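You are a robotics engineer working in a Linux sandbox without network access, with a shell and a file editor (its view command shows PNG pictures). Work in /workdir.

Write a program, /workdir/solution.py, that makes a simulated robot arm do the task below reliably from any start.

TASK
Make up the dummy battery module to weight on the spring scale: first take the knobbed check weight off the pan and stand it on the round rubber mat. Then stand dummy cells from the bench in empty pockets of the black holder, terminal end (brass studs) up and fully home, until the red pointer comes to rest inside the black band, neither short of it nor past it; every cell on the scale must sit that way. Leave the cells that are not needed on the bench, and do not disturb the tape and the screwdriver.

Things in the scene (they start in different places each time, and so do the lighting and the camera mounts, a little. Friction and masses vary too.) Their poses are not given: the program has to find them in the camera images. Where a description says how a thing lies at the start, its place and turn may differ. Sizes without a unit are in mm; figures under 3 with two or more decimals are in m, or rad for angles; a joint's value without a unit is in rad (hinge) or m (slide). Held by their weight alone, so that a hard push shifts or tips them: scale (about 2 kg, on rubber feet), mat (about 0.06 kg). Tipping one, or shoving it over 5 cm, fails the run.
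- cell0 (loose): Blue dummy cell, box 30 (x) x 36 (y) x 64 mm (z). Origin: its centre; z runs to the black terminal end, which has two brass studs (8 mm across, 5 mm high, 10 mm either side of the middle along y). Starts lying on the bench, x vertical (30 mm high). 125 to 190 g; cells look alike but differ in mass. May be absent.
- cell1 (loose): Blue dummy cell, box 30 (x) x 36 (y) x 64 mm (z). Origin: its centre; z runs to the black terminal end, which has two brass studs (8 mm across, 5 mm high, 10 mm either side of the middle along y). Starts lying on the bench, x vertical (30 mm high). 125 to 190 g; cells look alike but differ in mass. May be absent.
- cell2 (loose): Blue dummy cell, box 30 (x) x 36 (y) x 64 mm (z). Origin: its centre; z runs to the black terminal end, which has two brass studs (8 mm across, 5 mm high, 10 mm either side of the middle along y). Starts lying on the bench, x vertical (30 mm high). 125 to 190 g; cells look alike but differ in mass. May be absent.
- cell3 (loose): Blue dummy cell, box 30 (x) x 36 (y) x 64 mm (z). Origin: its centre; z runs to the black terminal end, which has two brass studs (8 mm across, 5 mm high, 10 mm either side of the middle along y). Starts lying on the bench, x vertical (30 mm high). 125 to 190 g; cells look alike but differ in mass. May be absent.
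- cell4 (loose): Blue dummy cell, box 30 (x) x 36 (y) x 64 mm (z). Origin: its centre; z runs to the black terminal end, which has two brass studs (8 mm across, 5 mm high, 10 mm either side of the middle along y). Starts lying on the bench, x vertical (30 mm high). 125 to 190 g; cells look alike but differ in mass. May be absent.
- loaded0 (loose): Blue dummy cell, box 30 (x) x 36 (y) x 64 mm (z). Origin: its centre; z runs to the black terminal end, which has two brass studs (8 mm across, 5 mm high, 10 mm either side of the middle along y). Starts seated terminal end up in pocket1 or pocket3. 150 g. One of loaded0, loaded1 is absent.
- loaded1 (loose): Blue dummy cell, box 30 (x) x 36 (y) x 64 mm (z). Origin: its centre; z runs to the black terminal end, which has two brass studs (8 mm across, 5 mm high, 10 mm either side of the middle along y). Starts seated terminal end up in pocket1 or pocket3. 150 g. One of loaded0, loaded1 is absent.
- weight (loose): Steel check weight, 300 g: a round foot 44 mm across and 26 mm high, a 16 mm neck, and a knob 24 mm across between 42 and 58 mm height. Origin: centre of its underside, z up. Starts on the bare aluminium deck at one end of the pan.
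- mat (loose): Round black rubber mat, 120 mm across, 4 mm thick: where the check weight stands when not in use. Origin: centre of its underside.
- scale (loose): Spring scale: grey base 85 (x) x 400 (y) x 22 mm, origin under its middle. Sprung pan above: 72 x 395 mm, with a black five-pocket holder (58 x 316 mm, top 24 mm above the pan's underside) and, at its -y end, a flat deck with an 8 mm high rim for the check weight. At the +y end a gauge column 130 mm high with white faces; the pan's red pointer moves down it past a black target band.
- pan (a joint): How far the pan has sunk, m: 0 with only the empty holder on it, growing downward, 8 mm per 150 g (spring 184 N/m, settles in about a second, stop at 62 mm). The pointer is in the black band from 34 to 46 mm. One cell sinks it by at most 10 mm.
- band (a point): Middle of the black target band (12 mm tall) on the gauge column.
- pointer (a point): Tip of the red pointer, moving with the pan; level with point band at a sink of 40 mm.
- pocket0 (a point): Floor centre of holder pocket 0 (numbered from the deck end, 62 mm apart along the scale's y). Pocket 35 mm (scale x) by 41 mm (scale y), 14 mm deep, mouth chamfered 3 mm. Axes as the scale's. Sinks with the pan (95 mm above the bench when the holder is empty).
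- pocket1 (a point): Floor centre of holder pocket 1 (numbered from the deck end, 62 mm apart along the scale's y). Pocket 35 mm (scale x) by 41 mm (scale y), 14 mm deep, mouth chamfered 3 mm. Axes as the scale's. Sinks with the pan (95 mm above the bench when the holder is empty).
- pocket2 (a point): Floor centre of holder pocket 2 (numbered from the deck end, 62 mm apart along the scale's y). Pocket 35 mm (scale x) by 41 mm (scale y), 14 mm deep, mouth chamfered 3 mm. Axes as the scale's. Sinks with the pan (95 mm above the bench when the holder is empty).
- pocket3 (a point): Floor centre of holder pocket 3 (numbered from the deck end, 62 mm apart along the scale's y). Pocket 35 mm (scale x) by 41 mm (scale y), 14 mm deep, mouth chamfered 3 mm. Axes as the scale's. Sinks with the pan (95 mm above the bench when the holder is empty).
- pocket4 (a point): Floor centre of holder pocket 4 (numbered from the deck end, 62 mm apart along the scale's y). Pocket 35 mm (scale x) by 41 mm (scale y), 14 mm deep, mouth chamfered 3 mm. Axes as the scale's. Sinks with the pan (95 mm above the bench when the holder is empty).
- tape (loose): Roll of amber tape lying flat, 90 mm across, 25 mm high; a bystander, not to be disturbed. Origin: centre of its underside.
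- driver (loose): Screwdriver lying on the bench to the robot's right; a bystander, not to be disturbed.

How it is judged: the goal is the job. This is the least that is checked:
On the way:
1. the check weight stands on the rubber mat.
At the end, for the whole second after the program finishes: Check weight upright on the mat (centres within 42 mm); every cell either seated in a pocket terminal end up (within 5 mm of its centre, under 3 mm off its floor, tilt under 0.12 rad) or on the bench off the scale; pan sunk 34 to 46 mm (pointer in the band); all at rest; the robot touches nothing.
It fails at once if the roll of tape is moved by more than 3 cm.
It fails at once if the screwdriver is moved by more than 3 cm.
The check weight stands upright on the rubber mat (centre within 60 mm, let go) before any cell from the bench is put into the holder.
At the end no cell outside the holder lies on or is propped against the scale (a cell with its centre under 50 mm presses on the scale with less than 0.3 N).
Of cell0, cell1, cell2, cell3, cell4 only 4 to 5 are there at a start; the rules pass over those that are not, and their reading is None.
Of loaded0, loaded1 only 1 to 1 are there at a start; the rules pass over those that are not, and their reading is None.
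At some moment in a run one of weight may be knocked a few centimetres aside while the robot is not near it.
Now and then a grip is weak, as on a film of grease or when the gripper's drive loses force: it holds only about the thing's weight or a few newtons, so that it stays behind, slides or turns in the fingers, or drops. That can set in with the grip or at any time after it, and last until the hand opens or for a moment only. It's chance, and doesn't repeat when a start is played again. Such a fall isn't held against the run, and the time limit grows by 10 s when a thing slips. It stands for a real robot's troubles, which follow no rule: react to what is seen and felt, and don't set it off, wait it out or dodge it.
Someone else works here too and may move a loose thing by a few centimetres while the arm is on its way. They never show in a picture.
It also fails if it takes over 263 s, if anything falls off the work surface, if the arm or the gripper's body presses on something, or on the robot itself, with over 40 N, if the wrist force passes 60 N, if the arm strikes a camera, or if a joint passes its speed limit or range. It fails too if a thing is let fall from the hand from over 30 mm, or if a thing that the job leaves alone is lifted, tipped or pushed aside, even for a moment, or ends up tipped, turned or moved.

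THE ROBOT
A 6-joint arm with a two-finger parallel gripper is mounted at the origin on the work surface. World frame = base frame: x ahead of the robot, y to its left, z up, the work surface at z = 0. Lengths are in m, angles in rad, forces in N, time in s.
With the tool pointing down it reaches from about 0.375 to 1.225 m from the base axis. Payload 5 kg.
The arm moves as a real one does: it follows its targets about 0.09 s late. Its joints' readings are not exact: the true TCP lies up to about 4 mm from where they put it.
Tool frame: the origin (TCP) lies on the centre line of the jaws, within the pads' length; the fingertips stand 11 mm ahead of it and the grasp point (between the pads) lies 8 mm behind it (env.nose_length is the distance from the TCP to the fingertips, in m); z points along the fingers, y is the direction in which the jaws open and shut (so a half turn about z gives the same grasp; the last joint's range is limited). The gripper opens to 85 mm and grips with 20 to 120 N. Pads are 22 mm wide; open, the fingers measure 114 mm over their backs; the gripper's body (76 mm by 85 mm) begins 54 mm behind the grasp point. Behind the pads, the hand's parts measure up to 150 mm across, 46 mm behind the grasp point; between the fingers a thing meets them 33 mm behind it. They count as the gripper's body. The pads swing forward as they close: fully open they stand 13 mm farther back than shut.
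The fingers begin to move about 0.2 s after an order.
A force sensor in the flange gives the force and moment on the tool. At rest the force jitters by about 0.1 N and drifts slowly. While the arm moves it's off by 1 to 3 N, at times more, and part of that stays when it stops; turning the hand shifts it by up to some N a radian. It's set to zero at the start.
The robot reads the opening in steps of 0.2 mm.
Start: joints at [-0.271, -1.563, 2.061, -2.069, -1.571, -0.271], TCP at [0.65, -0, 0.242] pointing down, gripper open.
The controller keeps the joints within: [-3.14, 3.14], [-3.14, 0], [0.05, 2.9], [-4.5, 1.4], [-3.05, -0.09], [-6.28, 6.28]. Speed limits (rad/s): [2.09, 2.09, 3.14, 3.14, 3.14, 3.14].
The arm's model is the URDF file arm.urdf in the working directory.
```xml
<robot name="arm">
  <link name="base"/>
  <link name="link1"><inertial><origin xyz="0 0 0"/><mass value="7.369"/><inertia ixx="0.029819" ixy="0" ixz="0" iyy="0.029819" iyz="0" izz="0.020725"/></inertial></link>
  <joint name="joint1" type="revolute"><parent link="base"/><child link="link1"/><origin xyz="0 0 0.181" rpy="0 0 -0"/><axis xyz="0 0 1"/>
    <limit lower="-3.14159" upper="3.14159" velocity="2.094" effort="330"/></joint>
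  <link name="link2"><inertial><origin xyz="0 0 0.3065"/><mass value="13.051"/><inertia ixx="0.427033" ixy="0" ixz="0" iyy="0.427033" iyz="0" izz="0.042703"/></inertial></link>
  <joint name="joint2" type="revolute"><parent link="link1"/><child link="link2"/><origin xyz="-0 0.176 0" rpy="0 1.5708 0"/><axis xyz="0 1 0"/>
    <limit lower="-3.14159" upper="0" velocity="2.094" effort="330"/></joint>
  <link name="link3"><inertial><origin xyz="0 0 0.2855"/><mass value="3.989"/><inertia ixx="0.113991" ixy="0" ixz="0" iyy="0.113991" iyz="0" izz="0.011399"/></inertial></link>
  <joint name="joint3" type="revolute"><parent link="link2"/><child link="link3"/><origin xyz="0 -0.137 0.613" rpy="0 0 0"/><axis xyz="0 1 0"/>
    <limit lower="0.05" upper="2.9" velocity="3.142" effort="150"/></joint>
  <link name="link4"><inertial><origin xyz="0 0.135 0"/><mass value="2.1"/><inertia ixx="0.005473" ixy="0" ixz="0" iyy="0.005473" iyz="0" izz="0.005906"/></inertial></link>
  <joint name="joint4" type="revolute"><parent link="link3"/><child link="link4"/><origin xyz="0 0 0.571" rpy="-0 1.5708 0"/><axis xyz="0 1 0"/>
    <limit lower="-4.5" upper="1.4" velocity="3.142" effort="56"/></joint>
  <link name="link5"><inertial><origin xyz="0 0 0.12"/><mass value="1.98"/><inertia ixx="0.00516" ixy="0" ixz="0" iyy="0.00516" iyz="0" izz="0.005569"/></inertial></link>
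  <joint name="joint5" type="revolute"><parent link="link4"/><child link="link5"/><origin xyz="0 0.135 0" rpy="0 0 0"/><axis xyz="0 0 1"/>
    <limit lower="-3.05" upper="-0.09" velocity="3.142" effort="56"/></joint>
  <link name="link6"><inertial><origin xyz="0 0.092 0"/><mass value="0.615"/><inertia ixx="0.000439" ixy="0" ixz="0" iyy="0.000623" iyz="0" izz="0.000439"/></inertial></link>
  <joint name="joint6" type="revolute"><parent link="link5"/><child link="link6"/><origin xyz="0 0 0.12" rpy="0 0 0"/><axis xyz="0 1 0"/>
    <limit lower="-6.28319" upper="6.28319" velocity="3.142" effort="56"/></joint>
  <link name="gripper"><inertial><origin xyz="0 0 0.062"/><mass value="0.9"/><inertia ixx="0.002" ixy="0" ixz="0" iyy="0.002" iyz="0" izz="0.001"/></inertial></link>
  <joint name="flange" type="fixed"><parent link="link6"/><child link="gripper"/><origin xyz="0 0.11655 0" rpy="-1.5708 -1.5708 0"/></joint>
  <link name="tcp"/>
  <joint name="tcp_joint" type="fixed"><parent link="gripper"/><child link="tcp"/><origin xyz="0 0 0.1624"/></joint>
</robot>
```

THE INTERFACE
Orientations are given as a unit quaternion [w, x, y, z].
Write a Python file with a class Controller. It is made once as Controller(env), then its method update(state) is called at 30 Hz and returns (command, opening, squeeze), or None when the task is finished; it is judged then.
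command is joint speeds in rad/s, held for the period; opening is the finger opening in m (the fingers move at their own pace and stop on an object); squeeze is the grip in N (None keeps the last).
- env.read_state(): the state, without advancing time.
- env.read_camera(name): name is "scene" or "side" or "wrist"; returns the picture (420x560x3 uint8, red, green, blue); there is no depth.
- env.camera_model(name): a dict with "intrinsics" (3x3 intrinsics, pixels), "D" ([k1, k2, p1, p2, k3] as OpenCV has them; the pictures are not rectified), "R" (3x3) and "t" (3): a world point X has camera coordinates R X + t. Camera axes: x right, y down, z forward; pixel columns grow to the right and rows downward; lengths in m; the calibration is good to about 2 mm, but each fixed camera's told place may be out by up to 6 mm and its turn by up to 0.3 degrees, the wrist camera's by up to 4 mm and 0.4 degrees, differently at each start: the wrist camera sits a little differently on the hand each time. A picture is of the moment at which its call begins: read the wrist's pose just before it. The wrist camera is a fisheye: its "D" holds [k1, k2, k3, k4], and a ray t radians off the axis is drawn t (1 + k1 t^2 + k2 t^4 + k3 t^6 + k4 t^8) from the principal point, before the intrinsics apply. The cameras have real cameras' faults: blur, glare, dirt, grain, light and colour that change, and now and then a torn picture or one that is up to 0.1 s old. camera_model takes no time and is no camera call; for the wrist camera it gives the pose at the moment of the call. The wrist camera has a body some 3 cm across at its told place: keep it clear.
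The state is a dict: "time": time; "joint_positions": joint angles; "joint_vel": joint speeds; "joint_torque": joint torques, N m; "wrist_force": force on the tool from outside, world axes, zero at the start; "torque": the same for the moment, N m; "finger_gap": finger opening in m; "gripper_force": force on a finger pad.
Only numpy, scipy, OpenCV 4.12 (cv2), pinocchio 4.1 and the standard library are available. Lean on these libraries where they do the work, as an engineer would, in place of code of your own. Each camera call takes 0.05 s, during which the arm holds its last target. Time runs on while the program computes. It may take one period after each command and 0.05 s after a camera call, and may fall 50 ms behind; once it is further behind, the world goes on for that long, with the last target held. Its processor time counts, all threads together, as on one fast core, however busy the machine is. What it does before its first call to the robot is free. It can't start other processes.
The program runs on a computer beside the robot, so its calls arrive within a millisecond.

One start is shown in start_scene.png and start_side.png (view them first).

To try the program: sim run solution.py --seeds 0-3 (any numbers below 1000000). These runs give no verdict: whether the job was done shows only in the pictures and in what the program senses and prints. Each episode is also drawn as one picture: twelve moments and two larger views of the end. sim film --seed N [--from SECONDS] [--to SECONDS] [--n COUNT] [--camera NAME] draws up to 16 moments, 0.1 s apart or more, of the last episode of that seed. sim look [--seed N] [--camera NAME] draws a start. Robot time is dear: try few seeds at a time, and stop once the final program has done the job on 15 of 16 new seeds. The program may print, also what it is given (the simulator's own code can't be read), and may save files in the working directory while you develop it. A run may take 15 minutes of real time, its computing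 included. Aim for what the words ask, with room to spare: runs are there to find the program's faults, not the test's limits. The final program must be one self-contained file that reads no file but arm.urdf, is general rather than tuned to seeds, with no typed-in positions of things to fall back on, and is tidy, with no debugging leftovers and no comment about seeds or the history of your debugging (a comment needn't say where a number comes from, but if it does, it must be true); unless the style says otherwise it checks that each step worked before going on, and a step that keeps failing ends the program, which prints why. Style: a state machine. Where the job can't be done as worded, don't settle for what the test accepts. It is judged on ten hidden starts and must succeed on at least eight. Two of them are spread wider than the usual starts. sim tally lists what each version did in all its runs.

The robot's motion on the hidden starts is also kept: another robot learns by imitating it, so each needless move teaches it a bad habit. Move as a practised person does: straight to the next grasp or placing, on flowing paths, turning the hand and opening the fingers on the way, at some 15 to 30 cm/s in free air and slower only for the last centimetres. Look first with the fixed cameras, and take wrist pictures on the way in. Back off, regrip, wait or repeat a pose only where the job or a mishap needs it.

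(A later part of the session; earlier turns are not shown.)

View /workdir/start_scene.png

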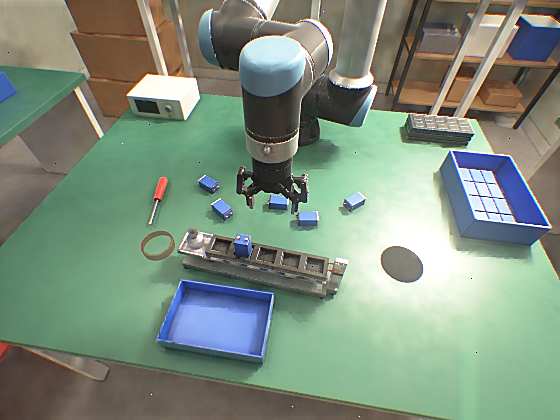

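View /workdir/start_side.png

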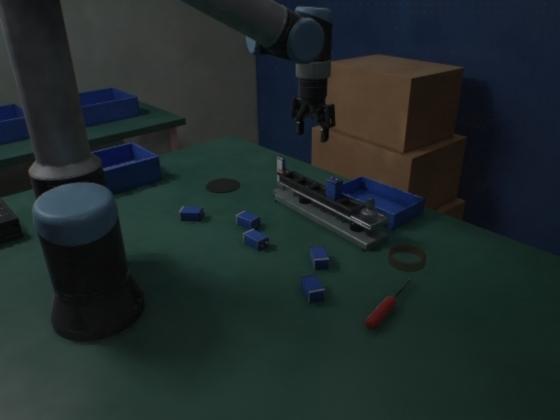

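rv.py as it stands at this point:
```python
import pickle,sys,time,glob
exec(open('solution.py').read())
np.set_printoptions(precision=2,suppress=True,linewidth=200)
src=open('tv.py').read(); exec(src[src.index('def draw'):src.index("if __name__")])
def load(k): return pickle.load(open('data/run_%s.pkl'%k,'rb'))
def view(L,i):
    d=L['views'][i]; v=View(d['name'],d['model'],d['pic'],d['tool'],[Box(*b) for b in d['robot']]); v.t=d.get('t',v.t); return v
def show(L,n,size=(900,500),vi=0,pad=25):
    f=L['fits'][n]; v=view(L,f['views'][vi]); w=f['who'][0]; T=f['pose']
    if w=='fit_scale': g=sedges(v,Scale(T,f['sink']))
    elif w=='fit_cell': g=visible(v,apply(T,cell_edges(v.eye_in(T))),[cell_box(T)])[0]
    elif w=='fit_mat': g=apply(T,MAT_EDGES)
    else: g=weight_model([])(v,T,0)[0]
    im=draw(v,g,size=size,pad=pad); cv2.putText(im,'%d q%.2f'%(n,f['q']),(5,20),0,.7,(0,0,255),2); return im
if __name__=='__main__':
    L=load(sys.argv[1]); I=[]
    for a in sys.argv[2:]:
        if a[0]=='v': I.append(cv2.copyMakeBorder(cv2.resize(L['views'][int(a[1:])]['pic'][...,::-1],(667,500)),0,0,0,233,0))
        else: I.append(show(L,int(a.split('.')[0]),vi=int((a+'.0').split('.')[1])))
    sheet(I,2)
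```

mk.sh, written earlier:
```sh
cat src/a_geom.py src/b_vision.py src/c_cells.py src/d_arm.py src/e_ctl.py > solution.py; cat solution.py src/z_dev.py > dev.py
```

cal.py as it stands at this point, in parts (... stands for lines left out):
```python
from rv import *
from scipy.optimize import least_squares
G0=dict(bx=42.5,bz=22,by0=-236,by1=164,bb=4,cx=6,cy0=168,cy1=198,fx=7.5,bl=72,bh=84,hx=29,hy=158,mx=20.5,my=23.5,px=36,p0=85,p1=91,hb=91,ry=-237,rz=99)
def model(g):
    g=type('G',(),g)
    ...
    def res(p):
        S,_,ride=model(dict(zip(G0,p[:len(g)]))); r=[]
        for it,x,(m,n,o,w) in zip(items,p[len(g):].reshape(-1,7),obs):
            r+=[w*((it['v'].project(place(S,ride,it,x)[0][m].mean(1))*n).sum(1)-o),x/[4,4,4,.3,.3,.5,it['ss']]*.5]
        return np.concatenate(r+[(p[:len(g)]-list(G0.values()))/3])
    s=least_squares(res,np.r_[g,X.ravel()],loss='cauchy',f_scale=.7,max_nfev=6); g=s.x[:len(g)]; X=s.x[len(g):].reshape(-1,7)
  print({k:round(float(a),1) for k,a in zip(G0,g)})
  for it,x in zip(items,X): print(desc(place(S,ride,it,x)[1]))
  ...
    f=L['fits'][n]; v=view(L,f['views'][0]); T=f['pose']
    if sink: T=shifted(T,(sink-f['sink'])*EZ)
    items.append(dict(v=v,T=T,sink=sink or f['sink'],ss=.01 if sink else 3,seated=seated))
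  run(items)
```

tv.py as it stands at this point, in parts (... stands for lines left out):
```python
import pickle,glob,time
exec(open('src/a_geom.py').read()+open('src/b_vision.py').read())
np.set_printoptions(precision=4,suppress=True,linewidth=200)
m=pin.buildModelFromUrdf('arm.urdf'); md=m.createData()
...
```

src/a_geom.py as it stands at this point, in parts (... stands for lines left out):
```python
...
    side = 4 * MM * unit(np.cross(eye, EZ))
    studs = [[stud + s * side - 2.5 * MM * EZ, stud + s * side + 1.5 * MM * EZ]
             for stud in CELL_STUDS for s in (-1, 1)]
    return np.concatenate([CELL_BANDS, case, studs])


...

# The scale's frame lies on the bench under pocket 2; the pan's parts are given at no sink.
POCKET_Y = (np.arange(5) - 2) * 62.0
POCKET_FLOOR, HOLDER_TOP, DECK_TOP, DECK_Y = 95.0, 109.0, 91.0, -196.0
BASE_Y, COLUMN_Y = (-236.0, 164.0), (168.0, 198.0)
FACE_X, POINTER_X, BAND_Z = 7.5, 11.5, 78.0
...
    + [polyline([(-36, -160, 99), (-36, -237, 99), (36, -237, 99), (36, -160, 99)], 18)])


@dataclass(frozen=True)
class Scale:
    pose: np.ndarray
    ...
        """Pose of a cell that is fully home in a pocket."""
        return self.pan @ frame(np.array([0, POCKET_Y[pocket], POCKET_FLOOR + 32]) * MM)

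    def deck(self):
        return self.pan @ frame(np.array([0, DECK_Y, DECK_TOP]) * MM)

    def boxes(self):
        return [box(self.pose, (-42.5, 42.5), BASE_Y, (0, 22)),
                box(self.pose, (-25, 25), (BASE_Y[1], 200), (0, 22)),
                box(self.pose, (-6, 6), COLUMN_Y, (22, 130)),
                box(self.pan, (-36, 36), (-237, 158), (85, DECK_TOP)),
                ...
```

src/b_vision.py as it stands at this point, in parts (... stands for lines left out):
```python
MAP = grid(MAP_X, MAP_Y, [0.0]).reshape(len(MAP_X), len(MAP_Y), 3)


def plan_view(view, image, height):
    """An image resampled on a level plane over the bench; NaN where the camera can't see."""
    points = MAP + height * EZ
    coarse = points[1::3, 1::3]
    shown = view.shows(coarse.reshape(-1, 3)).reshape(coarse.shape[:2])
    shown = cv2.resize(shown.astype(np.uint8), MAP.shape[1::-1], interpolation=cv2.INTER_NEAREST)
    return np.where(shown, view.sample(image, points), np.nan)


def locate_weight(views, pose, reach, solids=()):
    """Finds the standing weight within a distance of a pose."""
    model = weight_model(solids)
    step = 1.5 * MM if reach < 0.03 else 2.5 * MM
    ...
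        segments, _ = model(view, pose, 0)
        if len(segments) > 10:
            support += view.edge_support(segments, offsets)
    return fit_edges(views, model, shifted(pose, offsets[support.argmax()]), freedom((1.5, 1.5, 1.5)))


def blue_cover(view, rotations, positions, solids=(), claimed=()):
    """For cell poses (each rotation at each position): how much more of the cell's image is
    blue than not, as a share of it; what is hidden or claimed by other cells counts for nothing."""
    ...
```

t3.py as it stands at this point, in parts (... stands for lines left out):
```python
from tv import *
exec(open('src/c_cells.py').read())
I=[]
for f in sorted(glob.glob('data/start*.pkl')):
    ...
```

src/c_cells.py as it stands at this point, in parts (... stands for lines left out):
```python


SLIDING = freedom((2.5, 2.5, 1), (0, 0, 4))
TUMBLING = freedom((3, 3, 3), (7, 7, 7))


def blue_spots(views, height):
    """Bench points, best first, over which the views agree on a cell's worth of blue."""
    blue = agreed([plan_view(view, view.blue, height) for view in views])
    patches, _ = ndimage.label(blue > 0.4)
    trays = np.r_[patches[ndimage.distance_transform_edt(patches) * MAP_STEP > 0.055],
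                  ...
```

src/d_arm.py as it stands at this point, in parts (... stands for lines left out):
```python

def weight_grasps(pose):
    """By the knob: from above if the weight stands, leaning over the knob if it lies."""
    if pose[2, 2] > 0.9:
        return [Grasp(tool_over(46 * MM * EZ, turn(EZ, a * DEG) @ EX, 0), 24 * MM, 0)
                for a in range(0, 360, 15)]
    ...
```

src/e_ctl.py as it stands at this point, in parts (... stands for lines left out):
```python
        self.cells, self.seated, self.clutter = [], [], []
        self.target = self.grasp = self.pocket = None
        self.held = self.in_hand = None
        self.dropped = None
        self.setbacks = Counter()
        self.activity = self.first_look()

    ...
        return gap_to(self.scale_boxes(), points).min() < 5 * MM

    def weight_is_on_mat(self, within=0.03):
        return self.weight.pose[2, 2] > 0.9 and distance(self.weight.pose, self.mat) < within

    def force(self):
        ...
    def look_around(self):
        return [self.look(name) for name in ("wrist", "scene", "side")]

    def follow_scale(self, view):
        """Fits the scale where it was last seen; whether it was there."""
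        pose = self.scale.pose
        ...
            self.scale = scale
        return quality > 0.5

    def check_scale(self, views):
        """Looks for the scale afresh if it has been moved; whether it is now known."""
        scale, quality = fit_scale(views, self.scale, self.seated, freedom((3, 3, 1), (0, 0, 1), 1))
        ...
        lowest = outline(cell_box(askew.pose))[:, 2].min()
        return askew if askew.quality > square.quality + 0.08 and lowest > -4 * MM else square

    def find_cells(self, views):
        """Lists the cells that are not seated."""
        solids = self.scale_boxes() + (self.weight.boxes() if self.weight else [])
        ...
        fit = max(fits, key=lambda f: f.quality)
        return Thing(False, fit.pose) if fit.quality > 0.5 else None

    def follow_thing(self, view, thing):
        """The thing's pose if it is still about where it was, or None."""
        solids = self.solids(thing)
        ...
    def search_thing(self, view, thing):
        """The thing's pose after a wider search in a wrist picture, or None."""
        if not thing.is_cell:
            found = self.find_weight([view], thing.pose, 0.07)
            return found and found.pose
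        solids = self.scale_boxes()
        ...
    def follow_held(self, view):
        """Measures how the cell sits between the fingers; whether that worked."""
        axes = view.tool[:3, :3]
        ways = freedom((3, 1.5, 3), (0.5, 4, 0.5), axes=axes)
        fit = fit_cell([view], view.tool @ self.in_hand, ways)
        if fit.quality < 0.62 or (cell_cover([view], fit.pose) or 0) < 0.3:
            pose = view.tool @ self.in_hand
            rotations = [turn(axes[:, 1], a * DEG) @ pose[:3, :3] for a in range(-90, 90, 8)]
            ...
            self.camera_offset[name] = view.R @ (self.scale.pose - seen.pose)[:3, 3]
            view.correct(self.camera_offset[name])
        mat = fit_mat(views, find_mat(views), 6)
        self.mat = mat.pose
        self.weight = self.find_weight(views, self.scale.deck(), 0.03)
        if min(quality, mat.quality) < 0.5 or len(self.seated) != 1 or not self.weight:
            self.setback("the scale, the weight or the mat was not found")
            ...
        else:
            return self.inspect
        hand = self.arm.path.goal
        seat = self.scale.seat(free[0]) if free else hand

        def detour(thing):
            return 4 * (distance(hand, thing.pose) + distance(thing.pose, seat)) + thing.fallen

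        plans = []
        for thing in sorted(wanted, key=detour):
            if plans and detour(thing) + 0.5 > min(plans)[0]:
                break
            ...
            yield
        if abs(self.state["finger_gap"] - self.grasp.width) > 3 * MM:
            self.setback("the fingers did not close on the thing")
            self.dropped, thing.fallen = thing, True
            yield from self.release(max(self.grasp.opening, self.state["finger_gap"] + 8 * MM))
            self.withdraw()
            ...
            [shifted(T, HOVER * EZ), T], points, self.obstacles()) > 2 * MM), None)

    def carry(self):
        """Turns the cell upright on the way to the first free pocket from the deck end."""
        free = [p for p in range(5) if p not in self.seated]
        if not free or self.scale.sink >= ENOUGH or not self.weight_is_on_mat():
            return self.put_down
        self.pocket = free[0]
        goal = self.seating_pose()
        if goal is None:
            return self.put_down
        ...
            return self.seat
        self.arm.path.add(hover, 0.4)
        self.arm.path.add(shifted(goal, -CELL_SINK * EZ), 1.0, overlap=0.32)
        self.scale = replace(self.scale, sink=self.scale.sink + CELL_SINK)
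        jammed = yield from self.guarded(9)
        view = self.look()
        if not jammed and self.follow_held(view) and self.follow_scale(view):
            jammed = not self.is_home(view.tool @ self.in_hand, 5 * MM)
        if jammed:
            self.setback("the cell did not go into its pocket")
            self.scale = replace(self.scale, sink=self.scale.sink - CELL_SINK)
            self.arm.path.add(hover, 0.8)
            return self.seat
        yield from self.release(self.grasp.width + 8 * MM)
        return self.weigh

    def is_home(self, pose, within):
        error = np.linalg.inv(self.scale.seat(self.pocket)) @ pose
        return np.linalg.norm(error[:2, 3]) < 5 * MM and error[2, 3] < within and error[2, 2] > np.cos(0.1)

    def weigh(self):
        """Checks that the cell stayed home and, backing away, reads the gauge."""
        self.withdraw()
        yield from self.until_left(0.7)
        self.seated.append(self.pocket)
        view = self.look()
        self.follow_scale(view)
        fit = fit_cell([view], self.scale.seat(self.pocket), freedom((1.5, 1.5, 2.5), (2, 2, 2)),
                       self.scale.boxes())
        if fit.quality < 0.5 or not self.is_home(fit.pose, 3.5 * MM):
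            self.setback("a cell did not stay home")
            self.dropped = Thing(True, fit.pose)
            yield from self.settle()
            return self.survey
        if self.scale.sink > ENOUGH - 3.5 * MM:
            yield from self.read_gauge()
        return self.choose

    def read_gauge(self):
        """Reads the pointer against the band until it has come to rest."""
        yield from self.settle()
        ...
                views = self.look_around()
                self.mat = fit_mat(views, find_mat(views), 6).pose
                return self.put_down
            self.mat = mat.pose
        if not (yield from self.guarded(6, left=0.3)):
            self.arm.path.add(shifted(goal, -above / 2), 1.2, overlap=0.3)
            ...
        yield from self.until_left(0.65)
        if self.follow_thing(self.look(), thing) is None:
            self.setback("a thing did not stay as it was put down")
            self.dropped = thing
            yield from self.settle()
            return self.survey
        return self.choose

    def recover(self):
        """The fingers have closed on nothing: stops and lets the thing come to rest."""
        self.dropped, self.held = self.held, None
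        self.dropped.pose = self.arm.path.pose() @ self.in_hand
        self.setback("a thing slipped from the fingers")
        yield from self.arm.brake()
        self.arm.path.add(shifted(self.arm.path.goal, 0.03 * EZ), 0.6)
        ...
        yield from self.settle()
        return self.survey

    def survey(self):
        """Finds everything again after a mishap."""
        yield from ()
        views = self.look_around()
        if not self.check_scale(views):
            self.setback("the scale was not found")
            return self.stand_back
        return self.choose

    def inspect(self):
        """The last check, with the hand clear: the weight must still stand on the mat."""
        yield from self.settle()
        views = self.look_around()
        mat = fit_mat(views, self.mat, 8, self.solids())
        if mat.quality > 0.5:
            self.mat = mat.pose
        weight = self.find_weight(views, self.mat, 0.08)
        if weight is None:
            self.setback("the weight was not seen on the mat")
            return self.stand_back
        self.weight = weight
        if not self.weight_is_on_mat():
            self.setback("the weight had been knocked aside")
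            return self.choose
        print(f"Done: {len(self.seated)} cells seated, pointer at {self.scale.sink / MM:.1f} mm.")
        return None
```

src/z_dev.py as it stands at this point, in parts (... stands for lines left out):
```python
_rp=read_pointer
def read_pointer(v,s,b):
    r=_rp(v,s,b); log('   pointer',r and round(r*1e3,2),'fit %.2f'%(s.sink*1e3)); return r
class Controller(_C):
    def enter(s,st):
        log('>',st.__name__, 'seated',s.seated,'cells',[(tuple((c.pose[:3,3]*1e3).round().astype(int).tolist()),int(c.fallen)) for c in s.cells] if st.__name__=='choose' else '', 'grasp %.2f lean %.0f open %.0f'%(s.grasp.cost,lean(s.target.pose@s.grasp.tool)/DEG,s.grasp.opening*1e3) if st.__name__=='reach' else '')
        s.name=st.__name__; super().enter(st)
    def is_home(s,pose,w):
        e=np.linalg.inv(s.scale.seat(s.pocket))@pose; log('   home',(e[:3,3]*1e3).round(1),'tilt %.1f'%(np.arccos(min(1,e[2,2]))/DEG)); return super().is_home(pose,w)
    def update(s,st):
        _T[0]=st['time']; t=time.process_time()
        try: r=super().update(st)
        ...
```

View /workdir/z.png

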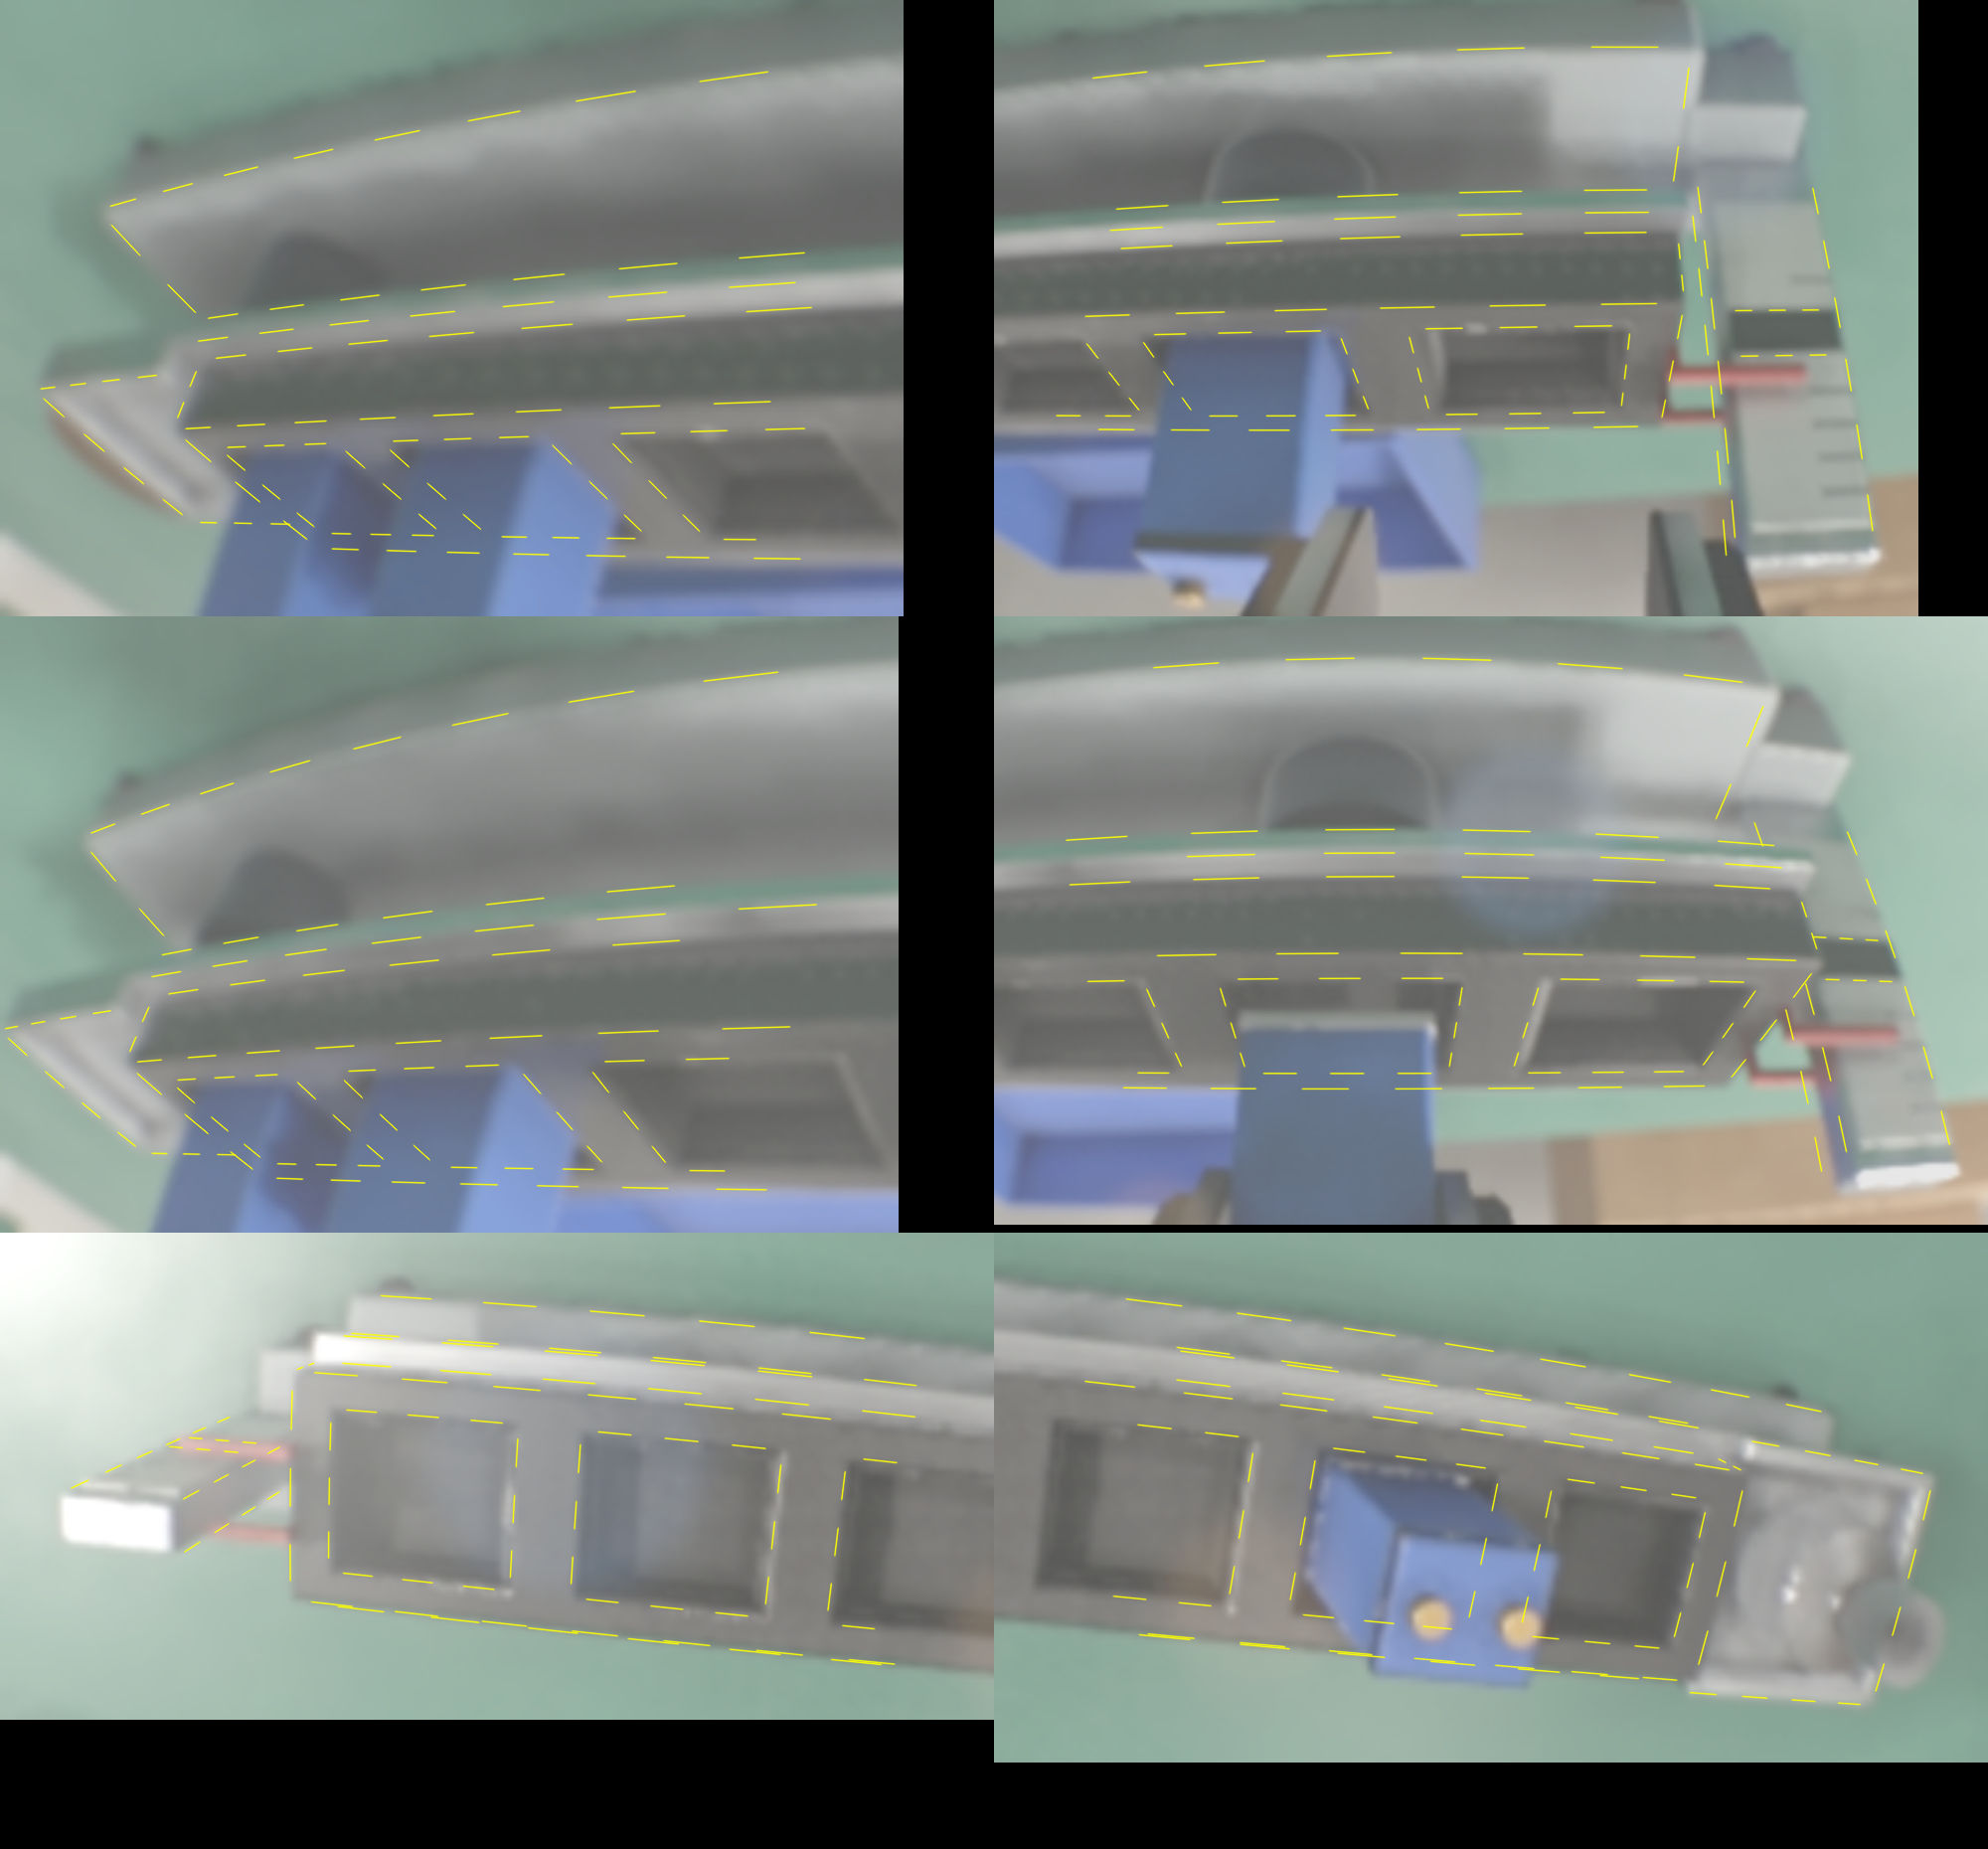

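```bash
cd /workdir; python3 - <<'E'
s=open('cal.py').read()
s=s.replace("x/[4,4,4,.3,.3,.5,it['ss']]*.5","(x+[0,0,it['T'][2,3]*1e3,0,0,0,0])/[4,4,1.5,.12,.12,.5,it['ss']]").replace("(p[:len(g)]-list(G0.values()))/3])","(p[:len(g)]-list(G0.values()))/[.2 if k in('hx','hy','px','p0','bx') else 3 for k in G0]])")
s=s.replace("r+=[w*((it['v'].project(place(S,ride,it,x)[0][m].mean(1))*n).sum(1)-o),","e=(it['v'].project(place(S,ride,it,x)[0][m].mean(1))*n).sum(1)-o\n            r+=[w*e/np.sqrt(1+(e/1.2)**2),").replace("loss='cauchy',f_scale=.7,","")
s=s.replace("bx=42.5,bz=22,by0=-236,by1=164,bb=4,cx=6,cy0=168,cy1=198,fx=7.5,bl=72,bh=84,hx=29,hy=158,mx=20.5,my=23.5,px=36,p0=85,p1=91,hb=91,ry=-237,rz=99","bx=42.5,bz=22,by0=-233.5,by1=166.5,bb=1,cx=6,cy0=171,cy1=197,fx=7.5,bl=72,bh=84,hx=29,hy=158,mx=19.5,my=22.5,px=36,p0=85,p1=89,hb=89,ry=-236,rz=98")
s=s[:s.index("  run(items)")]+'''  import tv
  P,_=pickle.load(open('data/probe1.pkl','rb'))
  for p in [p for p in P if p[0]=='wrist'][1:]:
    v=tv.mk(*p); v.correct(L['off']['wrist']); v.robot=hand_boxes(v.tool,p[3]['finger_gap'])
    sc,q=fit_scale([v],Scale(L['fits'][9]['pose'],.024),[1],freedom((3,3,2),(0,0,.5))); items.append(dict(v=v,T=sc.pose,sink=.024,ss=.01,seated=[1]))
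  for f in sorted(glob.glob('data/start*.pkl')):
    d=pickle.load(open(f,'rb')); V=[tv.mk(n,d[n][0],d[n][1][0],d['st']) for n in ('wrist','scene','side')]
    V[0].correct(fit_mount(V[0],.0854)[0]); sc,q=find_scale(V,.024); se=[p for p in range(5) if cell_cover(V,sc.seat(p),sc.boxes())>0]
    sc,q=fit_scale(V[:1],sc,se,freedom((3,3,2),(0,0,.5))); items.append(dict(v=V[0],T=sc.pose,sink=.024,ss=.01,seated=se))
  for it in items: it['T']=frame(it['T'][:3,3],turn(EZ,np.arctan2(it['T'][1,0],it['T'][0,0])))
  run(items)
'''
open('cal.py','w').write(s)
E
time OMP_NUM_THREADS=1 python3 cal.py
```

```text
{'bx': 42.8, 'bz': 20.9, 'by0': -234.0, 'by1': 167.6, 'bb': -0.0, 'cx': 6.4, 'cy0': 171.6, 'cy1': 198.3, 'fx': 7.8, 'bl': 70.6, 'bh': 81.4, 'hx': 29.0, 'hy': 158.3, 'mx': 18.7, 'my': 23.0, 'px': 35.9, 'p0': 85.5, 'p1': 89.4, 'hb': 89.0, 'ry': -236.4, 'rz': 98.4}
[646.6 -44.6   1.   -0.    0.   -6.1  24. ]
[644.6 -45.3   0.   -0.2   0.1  -6.1   8. ]
[644.7 -45.3   0.   -0.2   0.1  -6.1   8. ]
[644.3 -45.3  -0.2  -0.2  -0.   -6.1  16.9]
[645.2 -45.5   0.7  -0.1   0.   -6.2  17.2]
[645.6 -45.3   0.8  -0.1   0.   -6.3  17.1]
[645.3 -45.5   0.7  -0.2   0.   -6.3  26.4]
[645.8 -44.9   1.   -0.    0.   -6.2  27.1]
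[646.6 -44.8   1.1  -0.1   0.   -6.2  27.1]
[646.  -44.3   0.4   0.   -0.   -6.2  25.9]
[645.7 -45.2   1.   -0.    0.   -6.1  24. ]
[646.6 -45.    0.7   0.   -0.   -6.1  24. ]
[646.2 -45.    0.8   0.   -0.   -6.1  24. ]
[648.3 -43.5   0.2   0.   -0.   -6.2  24. ]
[646.1 -45.9   0.6  -0.1   0.1  -6.   24. ]
[646.7 -45.    1.   -0.1   0.1  -6.1  24. ]
[645.6 -43.1   2.4   0.    0.   -6.   24. ]
[646.1 -43.9   1.3  -0.   -0.   -6.3  24. ]
[661.7 -23.1   0.4   0.   -0.   -7.1  24. ]
[646.6 -44.6   1.   -0.    0.   -6.1  24. ]
[649.7  28.    0.1   0.    0.    1.9  24. ]
[608.   -4.9   1.3   0.    0.    8.1  24. ]
[622.4  59.9   0.3   0.    0.   -2.9  24. ]
[655.4  19.5   0.2  -0.    0.   -5.9  24. ]
base 0.94; bb 0.91; col 0.78; band 0.55; hold 0.92; hup 0.55; mouth 0.87; p0 0.91; p1 0.94; hb nan; rim 0.93; 
numpy/_core/fromnumeric.py:3860: RuntimeWarning: Mean of empty slice.
  return _methods._mean(a, axis=axis, dtype=dtype,
numpy/_core/_methods.py:144: RuntimeWarning: invalid value encountered in scalar divide
  ret = ret.dtype.type(ret / rcount)

real	0m21.652s
user	0m21.004s
sys	0m0.394s
```

```bash
cd /workdir; python3 - <<'E'
def sub(s,a,b):
    assert s.count(a)==1,(a,s.count(a)); return s.replace(a,b)
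def between(s,a,b,new):
    i=s.index(a); j=s.index(b,i) if b else len(s); return s[:i]+new+s[j:]
s=open('src/a_geom.py').read()
s=between(s,"POCKET_FLOOR, HOLDER_TOP","@dataclass",'''POCKET_FLOOR, HOLDER_TOP, PAN_TOP, DECK_Y = 95.0, 109.0, 89.2, -196.0
BASE_Y, COLUMN_Y = (-233.5, 167.0), (171.5, 198.0)
FACE_X, POINTER_X, BAND_Z = 7.5, 11.0, 76.0
SINK_PER_KG = 9.81 / 184
BAND_SINK, BAND_HALF = 40 * MM, 6 * MM
BASE_EDGES = np.concatenate(
    [rectangle(42.5, *BASE_Y, 21.2, 30), uprights(6.2, *COLUMN_Y, 30, 130, 16)]
    + [polyline([(x, 174, z), (x, 195, z)], 8)
       for x in (-FACE_X, FACE_X) for z in (BAND_Z - 5.6, BAND_Z + 5.6)])
PAN_EDGES = np.concatenate(
    [rectangle(29, -158, 158, HOLDER_TOP, 22), uprights(29, -158, 158, 91, 108, 8)]
    + [rectangle(19, y - 23, y + 23, HOLDER_TOP, 16) for y in POCKET_Y]
    + [polyline([(s * x, -158, z), (s * x, 158, z)], 26)
       for x, z in ((36, 85.3), (36, PAN_TOP), (29, PAN_TOP)) for s in (-1, 1)]
    + [polyline([(-36, -160, 98.4), (-36, -236.5, 98.4), (36, -236.5, 98.4), (36, -160, 98.4)], 18)])


''')
s=s.replace("DECK_TOP","PAN_TOP").replace("BASE_Y, (0, 22))","BASE_Y, (0, 21.2))").replace("(BASE_Y[1], 200), (0, 22))","(BASE_Y[1], 200), (0, 21.2))")
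s=sub(s,"box(self.pan, (-36, 36), (-237, 158), (85, PAN_TOP)),","box(self.pan, (-36, 36), (-237, 158), (85, PAN_TOP)),")
s=sub(s,"    return np.concatenate([CELL_BANDS, case, studs])","""    middle = CELL_BANDS.mean(1)
    faces = np.sign(middle) * (np.abs(middle) > CELL_HALF - 1.1 * MM)
    return np.concatenate([CELL_BANDS[(faces * (eye - middle) > 0).any(1)], case, studs])""")
open('src/a_geom.py','w').write(s)

s=open('src/b_vision.py').read()
s=sub(s,"def plan_view(view, image, height):","def plan_view(view, image, height, solids=()):")
s=sub(s,"view.shows(coarse.reshape(-1, 3))","view.shows(coarse.reshape(-1, 3), solids)")
s=between(s,"    return fit_edges(views, model, shifted(pose, offsets[support","def blue_cover",'''    ways = freedom((1.5, 1.5, 1.5), (0, 0, 0 if stands(pose) else 5))
    return fit_edges(views, model, shifted(pose, offsets[support.argmax()]), ways)


def stands(pose):
    return pose[2, 2] > 0.9


def busy_spots(views, solids):
    """Bench points, best first, over which the views agree that something unknown has edges."""
    edges = [cv2.morphologyEx(v.shade[..., 0], cv2.MORPH_GRADIENT, np.ones((3, 3))) for v in views]
    busy = ndimage.gaussian_filter(agreed([plan_view(v, e, 0.02, solids) for v, e in zip(views, edges)]), 3)
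    peak = busy == ndimage.maximum_filter(busy, 9)
    return MAP[peak][np.argsort(-busy[peak])]


''')
s=sub(s,"Finds the standing weight within a distance of a pose.","Finds the weight within a distance of a pose, in about that pose's attitude.")
open('src/b_vision.py','w').write(s)

s=open('src/c_cells.py').read()
s=sub(s,"def blue_spots(views, height):","def blue_spots(views, height, solids):")
s=sub(s,"plan_view(view, view.blue, height)","plan_view(view, view.blue, height, solids)")
s=sub(s,"else 0.09","else 0.05")
open('src/c_cells.py','w').write(s)

s=open('src/d_arm.py').read()
s=sub(s,"if pose[2, 2] > 0.9:","if stands(pose):")
open('src/d_arm.py','w').write(s)

s=open('src/e_ctl.py').read()
s=sub(s,"        self.dropped = None\n","        self.cell_count, self.disturbed = 0, False\n")
s=sub(s,"self.weight.pose[2, 2] > 0.9 and","stands(self.weight.pose) and")
s=between(s,"    def follow_scale","    def check_scale",'''    def follow_scale(self, view, shift=2.5, sink=2.5):
        """Fits the scale where it was last seen; whether it was there."""
        pose = self.scale.pose
        level = frame(pose[:3, 3], turn(EZ, np.arctan2(pose[1, 0], pose[0, 0])))
        scale, quality = fit_scale([view], replace(self.scale, pose=level), self.seated,
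                                   freedom((shift, shift, shift), (0.2, 0.2, 0.5), sink))
        if quality > 0.55:
            self.scale = scale
        return quality > 0.55

''')
s=between(s,"    def find_cells","    def follow_thing",'''    def find_seated(self, views):
        """Lists the pockets in which a cell is home."""
        self.seated = []
        for pocket in range(5):
            seat = self.scale.seat(pocket)
            if (cell_cover(views, seat, self.scale.boxes()) or 0) > 0:
                others = [cell_box(self.scale.seat(p)) for p in range(5) if p != pocket
                          and (cell_cover(views, self.scale.seat(p), self.scale.boxes()) or 0) > 0]
                fit = fit_cell(views, seat, SEATING, self.scale.boxes() + others)
                if fit.quality > 0.45 and self.scale.holds(pocket, with_terminal(views, fit.pose, self.scale.boxes() + others)):
                    self.seated.append(pocket)

    def find_cells(self, views):
        """Lists the cells that are not seated; after a mishap they may lie anyhow and anywhere."""
        solids = self.scale_boxes() + (self.weight.boxes() if self.weight else [])
        known, found = self.cells, []
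        heights = [0.018] + [HOLDER_TOP * MM - self.scale.sink + 0.016] * self.disturbed
        for height in heights:
            cover = solids + self.clutter + [cell_box(cell.pose) for cell in found]
            for spot in blue_spots(views if self.disturbed else views[1:], height, cover) + height * EZ:
                claimed = [cell_box(cell.pose) for cell in found]
                off_scale = height > heights[0] and gap_to(self.scale.boxes(), spot[None])[0] > 0.03
                if off_scale or claimed and gap_to(claimed, spot[None])[0] < 8 * MM:
                    continue
                cell = self.cell_at(views, spot, known, solids, claimed)
                found += [cell] if cell else []
        unseen = [cell for cell in known
                  if all(cell_cover([view], cell.pose, solids) is None for view in views)
                  and all(distance(cell.pose, other.pose) > 0.03 for other in found)]
        self.cells = found + unseen
        self.cell_count = max(self.cell_count, len(self.cells) + len(self.seated))

    def cell_at(self, views, spot, known, solids, claimed):
        fit = search_cell(views, resting_trials(spot * [1, 1, 0], [FLAT], 0.02, 0.005), SLIDING, solids, claimed, 2)
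        fallen = self.disturbed and not any(
            distance(cell.pose, fit.pose) < 8 * MM and not cell.fallen for cell in known)
        if fallen:
            fit = self.search_fallen(views, spot, 0.02, solids, claimed)
        covers = [cell_cover([view], fit.pose, solids, claimed) for view in views]
        covers = [cover for cover in covers if cover is not None] or [0]
        apart = gap_to(claimed + solids, fit.pose[None, :3, 3])[0] > 8 * MM
        if apart and fit.quality > 0.5 and min(covers) > -0.2 and max(covers) > 0.4:
            return Thing(True, with_terminal(views, fit.pose, solids + claimed), fallen)
        return None

    def find_weight(self, views, spots, reach, lying=False):
        """The weight on the deck or near one of some bench points, or None."""
        solids = self.scale_boxes() + [cell_box(cell.pose) for cell in self.cells]
        fits = []
        for spot in spots:
            ground = spot * [1, 1, 0] + MAT_TOP * EZ * (np.linalg.norm(spot[:2] - self.mat[:2, 3]) < MAT_RADIUS)
            if np.linalg.norm(spot[:2] - self.scale.deck()[:2, 3]) < 0.05:
                fits.append(locate_weight(views, self.scale.deck(), 0.021, solids))
            fits.append(locate_weight(views, frame(ground), reach, solids))
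            for yaw in np.arange(0, 360, 20) * DEG if lying else ():
                pose = frame(ground + 22 * MM * EZ, turn(EZ, yaw) @ FLAT) @ frame(-20 * MM * EZ)
                fits.append(locate_weight(views, pose, min(reach, 0.018), solids))
        fit = max(fits, key=lambda f: f.quality + 0.05 * stands(f.pose))
        return Thing(False, fit.pose, not stands(fit.pose)) if fit.quality > 0.52 else None

''')
s=sub(s,"self.find_weight([view], thing.pose, 0.07)","self.find_weight([view], [thing.pose[:3, 3]], 0.06, thing.fallen)")
s=sub(s,"self.find_weight(views, self.scale.deck(), 0.03)","self.find_weight(views, [self.scale.deck()[:3, 3]], 0.003)")
s=sub(s,"(0.5, 4, 0.5), axes","(0.5, 3, 0.5), axes")
s=sub(s,"fit = fit_cell([view], view.tool @ self.in_hand, ways)\n        if fit.quality < 0.62","fit = fit_cell([view], view.tool @ self.in_hand, ways)\n        if fit.quality < 0.65")
s=sub(s,"""        seat = self.scale.seat(free[0]) if free else hand

        def detour(thing):
            return 4 * (distance(hand, thing.pose) + distance(thing.pose, seat)) + thing.fallen
""","""
        def detour(thing):
            onward = min([distance(thing.pose, self.scale.seat(p)) for p in free], default=0)
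            return 4 * (distance(hand, thing.pose) + onward) + thing.fallen
""")
s=sub(s,"self.dropped, thing.fallen = thing, True","self.disturbed = thing.fallen = True")
s=sub(s,"to the first free pocket from the deck end","to the nearest free pocket")
s=sub(s,"        self.pocket = free[0]\n","        self.pocket = min(free, key=lambda p: distance(self.arm.path.goal, self.scale.seat(p)))\n")
s=between(s,"        jammed = yield from self.guarded(9)","    def read_gauge",'''        jammed = yield from self.guarded(9)
        if not jammed and self.follow_scale(self.look(), shift=1.5, sink=7):
            jammed = self.scale.sink > sink + CELL_SINK + 6 * MM
        self.scale = replace(self.scale, sink=sink)
        if jammed:
            self.setback("the cell did not go into its pocket")
            self.arm.path.add(hover, 0.8)
            return self.seat
        yield from self.release(self.grasp.width + 8 * MM)
        return self.weigh

    def weigh(self):
        """Backs away, checking that the cell stayed home and that the pan took its weight."""
        self.withdraw()
        yield from self.until_left(0.55)
        before = self.scale
        self.scale = replace(before, sink=before.sink + CELL_SINK)
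        others = self.scale_boxes()[len(before.boxes()):]
        self.seated.append(self.pocket)
        view = self.look()
        seen = self.follow_scale(view, shift=3.5, sink=3.5)
        fit = fit_cell([view], self.scale.seat(self.pocket), SEATING, self.scale.boxes() + others)
        home = seen and fit.quality > 0.55 and self.scale.holds(self.pocket, fit.pose)
        self.scale = replace(before, sink=self.scale.sink)
        if not home or abs(self.scale.sink - before.sink - CELL_SINK) > 5 * MM:
            self.setback("a cell was not seen to stay home")
            self.disturbed = True
            yield from self.settle()
            return self.survey
        if self.scale.sink > ENOUGH - 3 * MM:
            yield from self.read_gauge()
        return self.choose

''')
s=sub(s,"""        self.scale = replace(self.scale, sink=self.scale.sink + CELL_SINK)
        jammed""","""        sink = self.scale.sink
        self.scale = replace(self.scale, sink=sink + CELL_SINK + 4 * MM)
        jammed""")
s=sub(s,"""            self.mat = mat.pose
        if not (yield""","""            moved, self.mat = (mat.pose - self.mat)[:3, 3], mat.pose
            goal = shifted(goal, moved)
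            self.arm.path.add(shifted(goal, above / 2), 0.5 + 8 * np.linalg.norm(moved), overlap=np.inf)
        if not (yield""")
s=sub(s,"""            self.dropped = thing
""","""            self.disturbed = thing.fallen = True
""")
s=sub(s,"""        self.dropped, self.held = self.held, None
        self.dropped.pose = self.arm.path.pose() @ self.in_hand
""","""        thing, self.held = self.held, None
        thing.pose = self.arm.path.pose() @ self.in_hand
        self.disturbed = thing.fallen = True
""")
s=between(s,"    def survey(self)",None,'''    def survey(self):
        """Finds everything again after a mishap."""
        yield from self.wait(0.3)
        views = self.look_around()
        trials = [fit_scale(views, replace(self.scale, sink=sink), self.seated, freedom((2, 2, 1), (0, 0, 0.5), 4))
                  for sink in np.arange(8, 60, 8) * MM]
        self.scale = replace(self.scale, sink=max(trials, key=lambda t: t[1])[0].sink)
        if not self.check_scale(views):
            self.setback("the scale was not found")
            return self.stand_back
        self.find_seated(views)
        lost, weight = self.weight.fallen, self.weight
        self.weight = None if lost else weight
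        self.find_cells(views)
        if lost:
            spots = busy_spots(views, self.solids() + self.clutter)
            spots = spots[np.linalg.norm(spots[:, :2] - weight.pose[:2, 3], axis=1) < 0.3][:3]
            found = self.find_weight(views, [weight.pose[:3, 3]], 0.06)
            self.weight = found or self.find_weight(views, spots, 0.02, lying=True) or weight
            if self.weight is weight:
                self.setback("the weight was not found")
                return self.stand_back
        if len(self.cells) + len(self.seated) < self.cell_count and self.setbacks["a cell is missing"] < 2:
            self.setback("a cell is missing")
            return self.stand_back
        self.cell_count = len(self.cells) + len(self.seated)
        if self.scale.sink > ENOUGH - 3 * MM:
            yield from self.read_gauge()
        return self.choose

    def inspect(self):
        """The last check, with the hand clear: the weight may have been knocked meanwhile."""
        yield from self.settle()
        views = self.look_around()
        mat = fit_mat(views, self.mat, 8, self.solids())
        if mat.quality > 0.5:
            self.mat = mat.pose
        weight = self.find_weight(views, [self.mat[:3, 3]], 0.08)
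        if weight is None:
            self.setback("the weight was not seen on the mat")
            self.weight.fallen = True
            return self.stand_back
        self.weight = weight
        if not self.weight_is_on_mat():
            self.setback("the weight had been knocked aside")
            return self.choose
        print(f"Done: {len(self.seated)} cells seated, pointer at {self.scale.sink / MM:.1f} mm.")
        return None
''')
open('src/e_ctl.py','w').write(s)
s=open('src/c_cells.py').read()
s=sub(s,"TUMBLING =","SEATING = freedom((1.5, 1.5, 2.5), (2.5, 2.5, 2))\nTUMBLING =")
open('src/c_cells.py','w').write(s)
s=open('src/a_geom.py').read()
s=sub(s,"    def deck(self):",'''    def holds(self, pocket, cell):
        """Whether a cell's pose is terminal end up and home in a pocket."""
        error = np.linalg.inv(self.seat(pocket)) @ cell
        return np.linalg.norm(error[:2, 3]) < 5 * MM and abs(error[2, 3]) < 3 * MM and error[2, 2] > np.cos(0.1)

    def deck(self):''')
open('src/a_geom.py','w').write(s)
s=open('src/z_dev.py').read()
s=between(s,"    def is_home","    def update","")
s=sub(s,"class Controller(_C):","""_h=Scale.holds
def _hh(s,p,pose):
    e=np.linalg.inv(s.seat(p))@pose; log('   home',p,(e[:3,3]*1e3).round(1),'tilt %.1f'%(np.arccos(min(1,e[2,2]))/DEG)); return _h(s,p,pose)
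Scale.holds=_hh
class Controller(_C):""")
open('src/z_dev.py','w').write(s)
E
sh mk.sh; cat > t7.py <<'E'
from rv import *
import tv
L=load('23083'); P,_=pickle.load(open('data/probe1.pkl','rb'))
V=[view(L,i) for i in (14,15,16,23,24,39,49)]
for p in [p for p in P if p[0]=='wrist'][5:]:
    v=tv.mk(*p); v.correct(L['off']['wrist']); V.append(v)
for v,s0 in zip(V,[8,8,8,17,17,26,26,24,24,24,24]):
    sc,q=fit_scale([v],Scale(L['fits'][9]['pose'],s0*MM),[1],freedom((2.5,2.5,2.5),(.2,.2,.5),2.5)); r=read_pointer(v,sc,[]); print(s0,desc(sc),round(q,2),r and r*1e3)
E
python3 t7.py; mv data/run_23083.pkl data/old_23083.pkl; rm data/run*; time sim run dev.py --seeds 0-2
```

```text
8 [645.  -45.6  -0.6  -0.2   0.   -6.2   7.5] 0.71 9.000000000000002
8 [645.  -45.5  -0.5  -0.3   0.   -6.2   7.5] 0.71 9.000000000000002
8 [645.  -45.5  -0.6  -0.2   0.   -6.2   7.5] 0.71 9.000000000000002
17 [645.3 -45.3   0.3  -0.2   0.1  -6.3  16.8] 0.68 16.5
17 [645.4 -45.3   0.2  -0.2   0.   -6.3  16.8] 0.67 16.5
26 [645.9 -44.7   0.7  -0.    0.   -6.3  26.6] 0.61 26.250000000000004
26 [646.4 -44.6   0.8  -0.1   0.   -6.2  26.5] 0.71 26.250000000000004
24 [646.1 -45.6   0.   -0.1   0.1  -6.1  23.3] 0.78 23.0
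24 [646.6 -44.9   0.6  -0.1   0.1  -6.2  23.4] 0.77 23.25
24 [647.1 -44.6   0.6  -0.   -0.1  -6.3  22.7] 0.76 23.25
24 [646.5 -45.9   0.3   0.1   0.   -6.4  23.3] 0.68 23.0
seed 0: ran (80.32 s, 27.48 s of it while the program computed)
  peaks (forces smoothed over 0.04 s; joint_speed as a share of its limit): {'wrist_N': 33.21, 'joint_speed': 0.69}; upsets: ['weight knocked at 45.2 s']
  printed:
    25.0 s: a cell was not seen to stay home
    26.0 s: a cell is missing
    35.1 s: a cell is missing
    62.1 s: the weight had been knocked aside
    Done: 5 cells seated, pointer at 39.5 mm.
    log 97168
seed 1: ran (83.58 s, 31.6 s of it while the program computed)
  peaks (forces smoothed over 0.04 s; joint_speed as a share of its limit): {'wrist_N': 36.53, 'joint_speed': 0.69}; upsets: ['weight knocked at 37.3 s']
  printed:
    24.2 s: the cell did not go into its pocket
    34.4 s: a cell was not seen to stay home
    51.8 s: a cell was not seen to stay home
    64.4 s: the weight had been knocked aside
    Done: 5 cells seated, pointer at 43.0 mm.
    log 19730
seed 2: stopped at 62.98 s: the program stopped with an error, or used up its computing time (62.98 s, 2.35 s of it while the program computed)
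  peaks (forces smoothed over 0.04 s; joint_speed as a share of its limit): {'wrist_N': 43.75, 'joint_speed': 0.69}; upsets: ['mat was moved 19 mm at 5.9 s', 'weight knocked at 44.2 s']
  printed:
    Traceback (most recent call last):
      File "/workdir/dev.py", line 1723, in update
        pickle.dump(_LOG,open('data/run_%s.pkl'%key,'wb')); open('data/run_%s.txt'%key,'w').write('\n'.join(_LOG['text'])+'\n'); return None
        ~~~~~~~~~~~^^^^^^^^^^^^^^^^^^^^^^^^^^^^^^^^^^^^^^^
    OSError: [Errno 27] File too large
    39.8 s: the cell did not go into its pocket
    41.2 s: the cell and its pocket were not seen clearly
    43.3 s: the cell and its pocket were not seen clearly
    45.4 s: the cell and its pocket were not seen clearly
    48.6 s: the cell did not go into its pocket
    50.1 s: the cell and its pocket were not seen clearly
    53.8 s: a cell had to be put down to be gripped afresh
    55.1 s: the weight had been knocked aside
    Done: 4 cells seated, pointer at 36.1 mm.
    log 23083
seed 0 drawn, picture: /workdir/pics/film_11_0.png
seed 1 drawn, picture: /workdir/pics/film_11_1.png
seed 2 drawn, picture: /workdir/pics/film_11_2.png
3 run

real	2m7.275s
user	0m0.029s
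sys	0m0.008s
```

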